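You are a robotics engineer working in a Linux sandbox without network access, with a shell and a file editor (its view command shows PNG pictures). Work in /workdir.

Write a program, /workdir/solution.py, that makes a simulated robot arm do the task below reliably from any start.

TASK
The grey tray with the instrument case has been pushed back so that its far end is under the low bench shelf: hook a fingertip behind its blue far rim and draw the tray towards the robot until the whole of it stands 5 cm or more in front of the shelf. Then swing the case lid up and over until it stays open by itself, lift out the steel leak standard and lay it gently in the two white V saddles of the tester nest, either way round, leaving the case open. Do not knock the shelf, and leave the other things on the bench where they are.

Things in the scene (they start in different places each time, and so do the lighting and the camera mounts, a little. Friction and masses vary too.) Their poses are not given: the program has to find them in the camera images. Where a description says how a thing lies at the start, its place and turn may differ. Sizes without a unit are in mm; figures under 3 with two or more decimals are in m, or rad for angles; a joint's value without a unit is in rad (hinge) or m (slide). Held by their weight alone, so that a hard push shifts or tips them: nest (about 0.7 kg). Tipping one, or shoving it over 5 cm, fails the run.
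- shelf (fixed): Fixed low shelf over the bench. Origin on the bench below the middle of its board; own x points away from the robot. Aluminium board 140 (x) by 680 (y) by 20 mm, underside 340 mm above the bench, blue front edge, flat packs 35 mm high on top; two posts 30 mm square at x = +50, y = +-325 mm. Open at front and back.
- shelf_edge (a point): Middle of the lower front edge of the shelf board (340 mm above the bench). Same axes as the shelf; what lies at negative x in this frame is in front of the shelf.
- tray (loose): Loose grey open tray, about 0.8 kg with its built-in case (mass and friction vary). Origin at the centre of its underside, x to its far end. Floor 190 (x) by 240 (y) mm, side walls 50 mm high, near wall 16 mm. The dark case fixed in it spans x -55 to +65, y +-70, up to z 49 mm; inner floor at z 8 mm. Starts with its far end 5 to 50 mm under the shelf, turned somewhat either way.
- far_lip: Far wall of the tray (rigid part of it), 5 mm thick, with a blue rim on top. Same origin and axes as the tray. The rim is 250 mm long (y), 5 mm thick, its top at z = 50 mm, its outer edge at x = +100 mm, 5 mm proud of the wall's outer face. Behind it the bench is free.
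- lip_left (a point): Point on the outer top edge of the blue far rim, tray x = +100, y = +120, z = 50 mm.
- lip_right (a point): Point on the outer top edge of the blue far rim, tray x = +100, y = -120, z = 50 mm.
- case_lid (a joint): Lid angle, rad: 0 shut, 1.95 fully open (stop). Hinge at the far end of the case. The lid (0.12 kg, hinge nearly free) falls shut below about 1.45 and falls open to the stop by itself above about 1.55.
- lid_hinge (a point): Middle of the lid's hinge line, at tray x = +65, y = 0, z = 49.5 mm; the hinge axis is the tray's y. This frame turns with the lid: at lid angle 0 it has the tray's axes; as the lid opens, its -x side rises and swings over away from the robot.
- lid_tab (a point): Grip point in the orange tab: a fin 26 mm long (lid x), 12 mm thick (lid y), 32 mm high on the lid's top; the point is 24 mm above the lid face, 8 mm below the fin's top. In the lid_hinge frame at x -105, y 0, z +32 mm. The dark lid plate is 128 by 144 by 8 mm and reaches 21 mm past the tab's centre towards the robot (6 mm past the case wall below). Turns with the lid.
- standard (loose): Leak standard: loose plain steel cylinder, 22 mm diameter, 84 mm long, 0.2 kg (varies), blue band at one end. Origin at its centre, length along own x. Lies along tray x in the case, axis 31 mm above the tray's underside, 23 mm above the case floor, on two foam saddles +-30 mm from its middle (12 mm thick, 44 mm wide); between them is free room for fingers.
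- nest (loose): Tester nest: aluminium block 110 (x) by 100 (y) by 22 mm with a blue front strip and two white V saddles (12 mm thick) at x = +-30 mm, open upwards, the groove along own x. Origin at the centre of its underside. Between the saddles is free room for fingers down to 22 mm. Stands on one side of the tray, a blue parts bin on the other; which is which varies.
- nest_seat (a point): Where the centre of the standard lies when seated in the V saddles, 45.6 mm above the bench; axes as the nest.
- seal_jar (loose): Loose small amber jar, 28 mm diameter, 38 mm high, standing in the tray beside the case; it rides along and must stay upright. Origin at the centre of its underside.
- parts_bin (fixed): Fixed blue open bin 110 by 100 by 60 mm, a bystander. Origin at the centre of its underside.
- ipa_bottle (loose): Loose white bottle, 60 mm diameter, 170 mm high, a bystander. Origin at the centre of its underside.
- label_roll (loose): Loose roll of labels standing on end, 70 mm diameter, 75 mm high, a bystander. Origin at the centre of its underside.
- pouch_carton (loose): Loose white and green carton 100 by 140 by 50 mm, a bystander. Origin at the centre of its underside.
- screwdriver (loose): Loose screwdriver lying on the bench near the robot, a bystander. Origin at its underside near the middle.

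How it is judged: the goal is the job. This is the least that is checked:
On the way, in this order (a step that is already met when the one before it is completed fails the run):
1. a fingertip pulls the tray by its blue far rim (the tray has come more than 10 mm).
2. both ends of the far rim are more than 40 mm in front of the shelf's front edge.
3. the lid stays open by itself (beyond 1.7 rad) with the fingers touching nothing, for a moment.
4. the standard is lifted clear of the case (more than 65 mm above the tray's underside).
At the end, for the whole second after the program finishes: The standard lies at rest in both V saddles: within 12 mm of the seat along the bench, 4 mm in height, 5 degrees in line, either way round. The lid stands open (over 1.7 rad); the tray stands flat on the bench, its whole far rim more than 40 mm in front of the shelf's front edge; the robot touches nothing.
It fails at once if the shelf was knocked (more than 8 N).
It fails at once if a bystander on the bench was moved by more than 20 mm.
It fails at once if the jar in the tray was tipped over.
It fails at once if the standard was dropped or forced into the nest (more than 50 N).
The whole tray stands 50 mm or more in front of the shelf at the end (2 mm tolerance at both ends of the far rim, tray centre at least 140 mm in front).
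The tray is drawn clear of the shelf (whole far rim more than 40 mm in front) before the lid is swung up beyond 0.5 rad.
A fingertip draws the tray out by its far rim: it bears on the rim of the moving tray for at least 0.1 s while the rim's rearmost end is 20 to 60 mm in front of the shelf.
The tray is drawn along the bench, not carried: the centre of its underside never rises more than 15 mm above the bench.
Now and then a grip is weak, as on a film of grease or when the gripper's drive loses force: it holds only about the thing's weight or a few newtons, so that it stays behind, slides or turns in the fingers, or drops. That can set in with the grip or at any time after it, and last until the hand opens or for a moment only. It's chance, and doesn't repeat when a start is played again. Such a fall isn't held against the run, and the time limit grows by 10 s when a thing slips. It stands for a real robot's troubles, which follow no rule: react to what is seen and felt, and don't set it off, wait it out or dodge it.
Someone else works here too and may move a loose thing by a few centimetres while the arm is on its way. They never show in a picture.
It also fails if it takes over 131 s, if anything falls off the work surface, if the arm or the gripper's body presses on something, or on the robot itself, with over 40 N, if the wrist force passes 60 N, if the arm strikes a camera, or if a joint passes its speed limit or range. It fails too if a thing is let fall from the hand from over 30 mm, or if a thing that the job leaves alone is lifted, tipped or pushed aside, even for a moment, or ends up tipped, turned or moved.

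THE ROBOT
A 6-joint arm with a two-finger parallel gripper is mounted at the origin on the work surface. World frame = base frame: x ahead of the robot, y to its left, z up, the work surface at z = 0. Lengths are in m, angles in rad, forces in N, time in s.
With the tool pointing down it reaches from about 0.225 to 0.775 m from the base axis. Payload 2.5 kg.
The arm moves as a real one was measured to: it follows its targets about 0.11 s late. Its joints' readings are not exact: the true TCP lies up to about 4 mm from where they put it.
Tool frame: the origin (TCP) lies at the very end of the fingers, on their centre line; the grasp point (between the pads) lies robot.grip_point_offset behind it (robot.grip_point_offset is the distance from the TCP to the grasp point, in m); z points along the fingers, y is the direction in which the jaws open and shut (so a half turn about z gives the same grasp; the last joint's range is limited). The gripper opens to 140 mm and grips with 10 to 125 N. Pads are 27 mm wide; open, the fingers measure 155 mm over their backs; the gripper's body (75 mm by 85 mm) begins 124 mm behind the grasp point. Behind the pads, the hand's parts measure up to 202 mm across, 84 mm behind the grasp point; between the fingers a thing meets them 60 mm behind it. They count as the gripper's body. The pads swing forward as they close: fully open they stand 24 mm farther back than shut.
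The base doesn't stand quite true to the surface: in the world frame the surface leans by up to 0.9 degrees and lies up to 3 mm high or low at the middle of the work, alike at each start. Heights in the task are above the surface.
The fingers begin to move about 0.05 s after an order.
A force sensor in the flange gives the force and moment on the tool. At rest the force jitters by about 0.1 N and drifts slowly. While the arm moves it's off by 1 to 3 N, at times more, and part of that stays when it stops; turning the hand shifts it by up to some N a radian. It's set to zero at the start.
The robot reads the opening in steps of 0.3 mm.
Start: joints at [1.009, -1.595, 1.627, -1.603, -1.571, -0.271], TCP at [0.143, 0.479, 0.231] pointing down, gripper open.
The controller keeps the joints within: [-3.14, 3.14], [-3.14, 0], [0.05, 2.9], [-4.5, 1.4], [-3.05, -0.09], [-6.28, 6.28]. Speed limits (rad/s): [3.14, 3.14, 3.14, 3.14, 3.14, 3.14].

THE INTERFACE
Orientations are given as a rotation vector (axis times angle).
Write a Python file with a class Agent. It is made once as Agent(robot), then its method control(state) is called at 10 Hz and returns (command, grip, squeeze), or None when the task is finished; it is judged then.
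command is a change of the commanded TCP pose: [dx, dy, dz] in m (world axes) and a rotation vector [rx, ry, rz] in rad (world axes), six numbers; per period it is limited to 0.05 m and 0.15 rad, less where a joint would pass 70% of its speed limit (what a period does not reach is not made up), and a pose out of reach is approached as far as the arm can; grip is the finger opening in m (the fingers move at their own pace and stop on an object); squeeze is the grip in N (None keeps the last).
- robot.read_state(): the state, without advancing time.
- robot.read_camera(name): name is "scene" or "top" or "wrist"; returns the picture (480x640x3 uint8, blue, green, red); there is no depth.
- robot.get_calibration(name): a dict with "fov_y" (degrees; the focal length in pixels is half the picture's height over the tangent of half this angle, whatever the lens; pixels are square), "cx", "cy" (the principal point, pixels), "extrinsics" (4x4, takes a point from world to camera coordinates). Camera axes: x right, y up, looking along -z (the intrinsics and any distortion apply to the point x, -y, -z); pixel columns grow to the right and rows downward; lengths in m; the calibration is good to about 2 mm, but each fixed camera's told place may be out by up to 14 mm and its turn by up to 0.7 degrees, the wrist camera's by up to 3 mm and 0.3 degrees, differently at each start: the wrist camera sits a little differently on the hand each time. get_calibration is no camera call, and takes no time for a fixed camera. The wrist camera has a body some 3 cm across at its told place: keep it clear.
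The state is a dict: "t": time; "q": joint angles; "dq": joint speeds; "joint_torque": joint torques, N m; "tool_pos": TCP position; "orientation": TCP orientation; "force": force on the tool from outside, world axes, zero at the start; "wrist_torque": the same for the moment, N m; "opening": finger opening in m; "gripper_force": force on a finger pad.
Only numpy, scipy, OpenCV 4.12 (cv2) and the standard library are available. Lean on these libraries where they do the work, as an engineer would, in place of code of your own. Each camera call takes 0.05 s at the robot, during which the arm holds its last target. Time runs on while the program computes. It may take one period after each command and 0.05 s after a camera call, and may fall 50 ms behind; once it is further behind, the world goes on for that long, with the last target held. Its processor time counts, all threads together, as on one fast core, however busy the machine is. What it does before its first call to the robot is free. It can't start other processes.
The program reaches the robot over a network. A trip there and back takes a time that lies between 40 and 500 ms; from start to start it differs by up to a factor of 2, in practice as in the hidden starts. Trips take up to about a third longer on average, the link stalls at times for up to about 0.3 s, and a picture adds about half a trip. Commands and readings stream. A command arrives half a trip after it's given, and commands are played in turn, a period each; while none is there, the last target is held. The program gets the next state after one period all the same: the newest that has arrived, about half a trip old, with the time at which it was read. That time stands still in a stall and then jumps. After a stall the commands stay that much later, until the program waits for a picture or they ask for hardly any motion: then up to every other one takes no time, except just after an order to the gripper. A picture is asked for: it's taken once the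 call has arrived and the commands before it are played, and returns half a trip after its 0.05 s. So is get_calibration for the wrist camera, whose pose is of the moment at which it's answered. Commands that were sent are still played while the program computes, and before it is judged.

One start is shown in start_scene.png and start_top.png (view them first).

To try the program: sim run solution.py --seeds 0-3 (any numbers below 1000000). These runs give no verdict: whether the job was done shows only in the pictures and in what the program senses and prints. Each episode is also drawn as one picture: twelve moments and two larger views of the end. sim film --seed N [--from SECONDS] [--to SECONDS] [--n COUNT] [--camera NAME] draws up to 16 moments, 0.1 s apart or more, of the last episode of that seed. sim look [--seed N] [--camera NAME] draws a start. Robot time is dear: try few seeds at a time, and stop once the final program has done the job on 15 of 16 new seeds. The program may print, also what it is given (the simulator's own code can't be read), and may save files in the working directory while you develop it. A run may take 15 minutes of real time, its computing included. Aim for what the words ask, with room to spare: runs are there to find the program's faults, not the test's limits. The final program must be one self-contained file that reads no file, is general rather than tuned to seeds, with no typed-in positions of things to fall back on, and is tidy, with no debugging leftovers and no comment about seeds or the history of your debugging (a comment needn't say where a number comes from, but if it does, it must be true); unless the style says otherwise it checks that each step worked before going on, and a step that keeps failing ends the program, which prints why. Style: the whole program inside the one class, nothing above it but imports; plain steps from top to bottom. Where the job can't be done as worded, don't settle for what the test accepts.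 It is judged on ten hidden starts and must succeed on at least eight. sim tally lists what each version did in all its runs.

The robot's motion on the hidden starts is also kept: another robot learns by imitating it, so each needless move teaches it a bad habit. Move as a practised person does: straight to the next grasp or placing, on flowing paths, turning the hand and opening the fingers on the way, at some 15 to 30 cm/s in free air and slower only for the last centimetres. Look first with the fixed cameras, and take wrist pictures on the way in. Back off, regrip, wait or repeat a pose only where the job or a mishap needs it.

View /workdir/start_scene.png

View /workdir/start_top.png

```bash
cd /workdir; ls -la; sim --help; sim run --help; sim look --help; sim film --help; nproc; python3 -V
```

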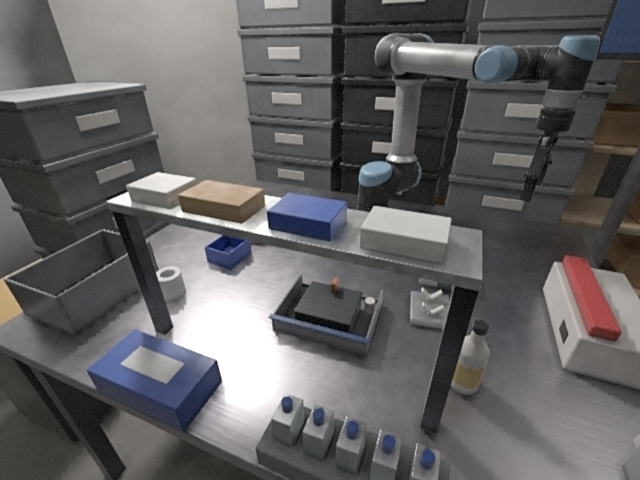

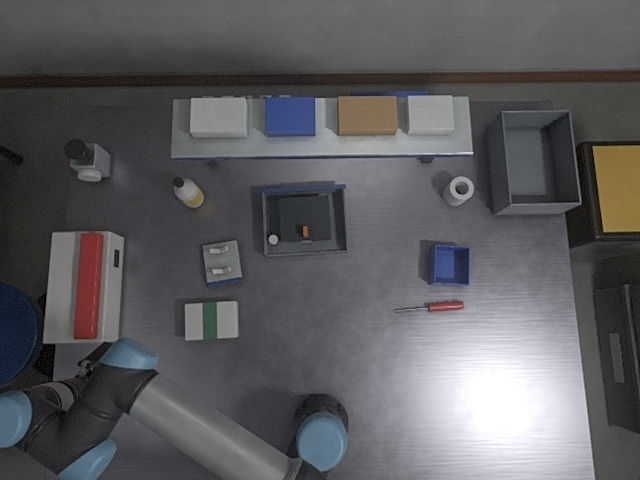

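```text
total 808
drwxr-xr-x  3 agent agent   4096 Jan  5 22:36 .
drwxr-xr-x 23 root  root    4096 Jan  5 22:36 ..
drwxr-xr-x  2 agent agent   4096 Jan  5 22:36 pics
-rw-r--r--  1 agent agent 413199 Jan  1  1970 start_scene.png
-rw-r--r--  1 agent agent 397743 Jan  1  1970 start_top.png
usage: sim [-h] {run,look,film,tally} ...

positional arguments:
  {run,look,film,tally}

options:
  -h, --help            show this help message and exit
usage: sim run [-h] [--seeds SEEDS] [--film] program

positional arguments:
  program

options:
  -h, --help     show this help message and exit
  --seeds SEEDS
  --film
usage: sim look [-h] [--seed SEED] [--camera CAMERA]

options:
  -h, --help       show this help message and exit
  --seed SEED
  --camera CAMERA
usage: sim film [-h] [--seed SEED] [--from START] [--to STOP] [--n N]
                [--camera CAMERA]

options:
  -h, --help       show this help message and exit
  --seed SEED
  --from START
  --to STOP
  --n N
  --camera CAMERA
4
Python 3.13.15
```

```bash
cd /workdir; mkdir -p d; cat > probe.py <<'E'
import numpy as np, cv2, pickle, os, time
class Agent:
    def __init__(s, robot):
        s.r=robot
    def control(s, st):
        r=s.r
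        print(st, r.grip_point_offset, [a for a in dir(r) if not a.startswith('_')])
        out={'st':st}
        for n in ['top','scene','wrist']:
            out[n]=(r.read_camera(n), r.get_calibration(n)); print(n,out[n][1], r.read_state()['t'])
        k=len([f for f in os.listdir('d') if f.startswith('s')])
        pickle.dump(out,open('d/s%d_%d.pkl'%(k,os.getpid()),'wb'))
        return None
E
time sim run probe.py --seeds 0; ls d pics
```

```text
seed 0: ran (3.38 s)
  peaks (forces smoothed over 0.04 s; joint_speed as a share of its limit): {'wrist_N': 0.02, 'joint_speed': 0.0}
  printed:
    {'t': 0.0, 'q': array([ 1.008696, -1.5945  ,  1.6272  , -1.6035  , -1.5708  , -0.271308]), 'dq': array([ 2.98181106e-04,  1.82987553e-05, -5.30792543e-04, -3.81949271e-04,
           -1.44358555e-05, -3.29026883e-04]), 'joint_torque': array([-6.39909288e-02, -2.27492344e+01, -2.37003441e+01, -2.63994689e+00,
           -2.10599583e-02,  2.61406222e-03]), 'tool_pos': array([0.14335756, 0.47901677, 0.23119886]), 'orientation': array([2.51985270e+00, 1.87614860e+00, 7.46155298e-06]), 'force': array([0., 0., 0.]), 'wrist_torque': array([-4.73592192e-05, -6.66359344e-04,  4.03087697e-04]), 'gripper_force': 0.0, 'opening': 0.140007} 0.0188 ['IKError', 'get_calibration', 'grip_point_offset', 'read_camera', 'read_state']
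    top {'fov_y': 55.394560803285906, 'cx': 319.78072745901267, 'cy': 238.80357678861867, 'extrinsics': array([[-0.01300635, -0.99984081, -0.01221445, -0.01032706],
           [ 0.98511801, -0.01490666,  0.17123168, -0.52592177],
           [-0.1713865 , -0.00980557,  0.98515507, -1.2611016 ],
           [ 0.        ,  0.        ,  0.        ,  1.        ]])} 0.3833
    scene {'fov_y': 71.41632285033577, 'cx': 320.47575368780906, 'cy': 239.93306852278147, 'extrinsics': array([[-0.36022388,  0.93246158,  0.02746182,  0.17110114],
           [-0.46468835, -0.20488637,  0.86144432,  0.04613756],
           [ 0.80889029,  0.29755163,  0.50710899, -1.33711451],
           [ 0.        ,  0.        ,  0.        ,  1.        ]])} 0.9667
    wrist {'fov_y': 48.067627645087505, 'cx': 300.04302939627013, 'cy': 237.1012854797054, 'extrinsics': array([[ 9.57918081e-01, -2.87041589e-01, -2.77234155e-04,
             6.56627532e-03],
           [ 2.77733758e-01,  9.27098993e-01, -2.51697074e-01,
            -4.51557590e-01],
           [ 7.25045516e-02,  2.41028181e-01,  9.67806027e-01,
            -5.87105794e-01],
           [ 0.00000000e+00,  0.00000000e+00,  0.00000000e+00,
             1.00000000e+00]])} 1.925
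1 run
d:
s0_864.pkl

pics:

real	0m3.847s
user	0m0.019s
sys	0m0.011s
```

```bash
cd /workdir; ls . d pics; sed -i 's/print(st.*$/pass/; s/; print(n,out.*$//' probe.py; for s in 1 2 3 4 5 6 7 8 9 10 11; do sim run probe.py --seeds $s | head -1; done; ls d pics; sim tally
```

```text
.:
d
pics
probe.py
start_scene.png
start_top.png

d:
s0_864.pkl

pics:
seed 1: ran (3.13 s)
seed 2: ran (3.22 s)
seed 3: ran (2.96 s)
seed 4: ran (3.24 s)
seed 5: ran (3.25 s)
seed 6: ran (3.41 s)
seed 7: ran (3.37 s)
seed 8: ran (4.16 s)
seed 9: ran (2.99 s)
seed 10: ran (2.8 s)
seed 11: ran (3.24 s)
d:
s0_864.pkl
s10_2324.pkl
s11_2468.pkl
s1_1026.pkl
s2_1171.pkl
s3_1315.pkl
s4_1459.pkl
s5_1603.pkl
s6_1747.pkl
s7_1891.pkl
s8_2035.pkl
s9_2180.pkl

pics:
version 1, probe.py: 1 runs, on seeds 0; peak wrist force 0 N, highest fall 0 mm, largest shift of a thing to be left alone 0 mm
version 2, probe.py: 11 runs, on seeds 1-11; peak wrist force 0 N, highest fall 0 mm, largest shift of a thing to be left alone 0 mm
The program as it stands hasn't run.
```

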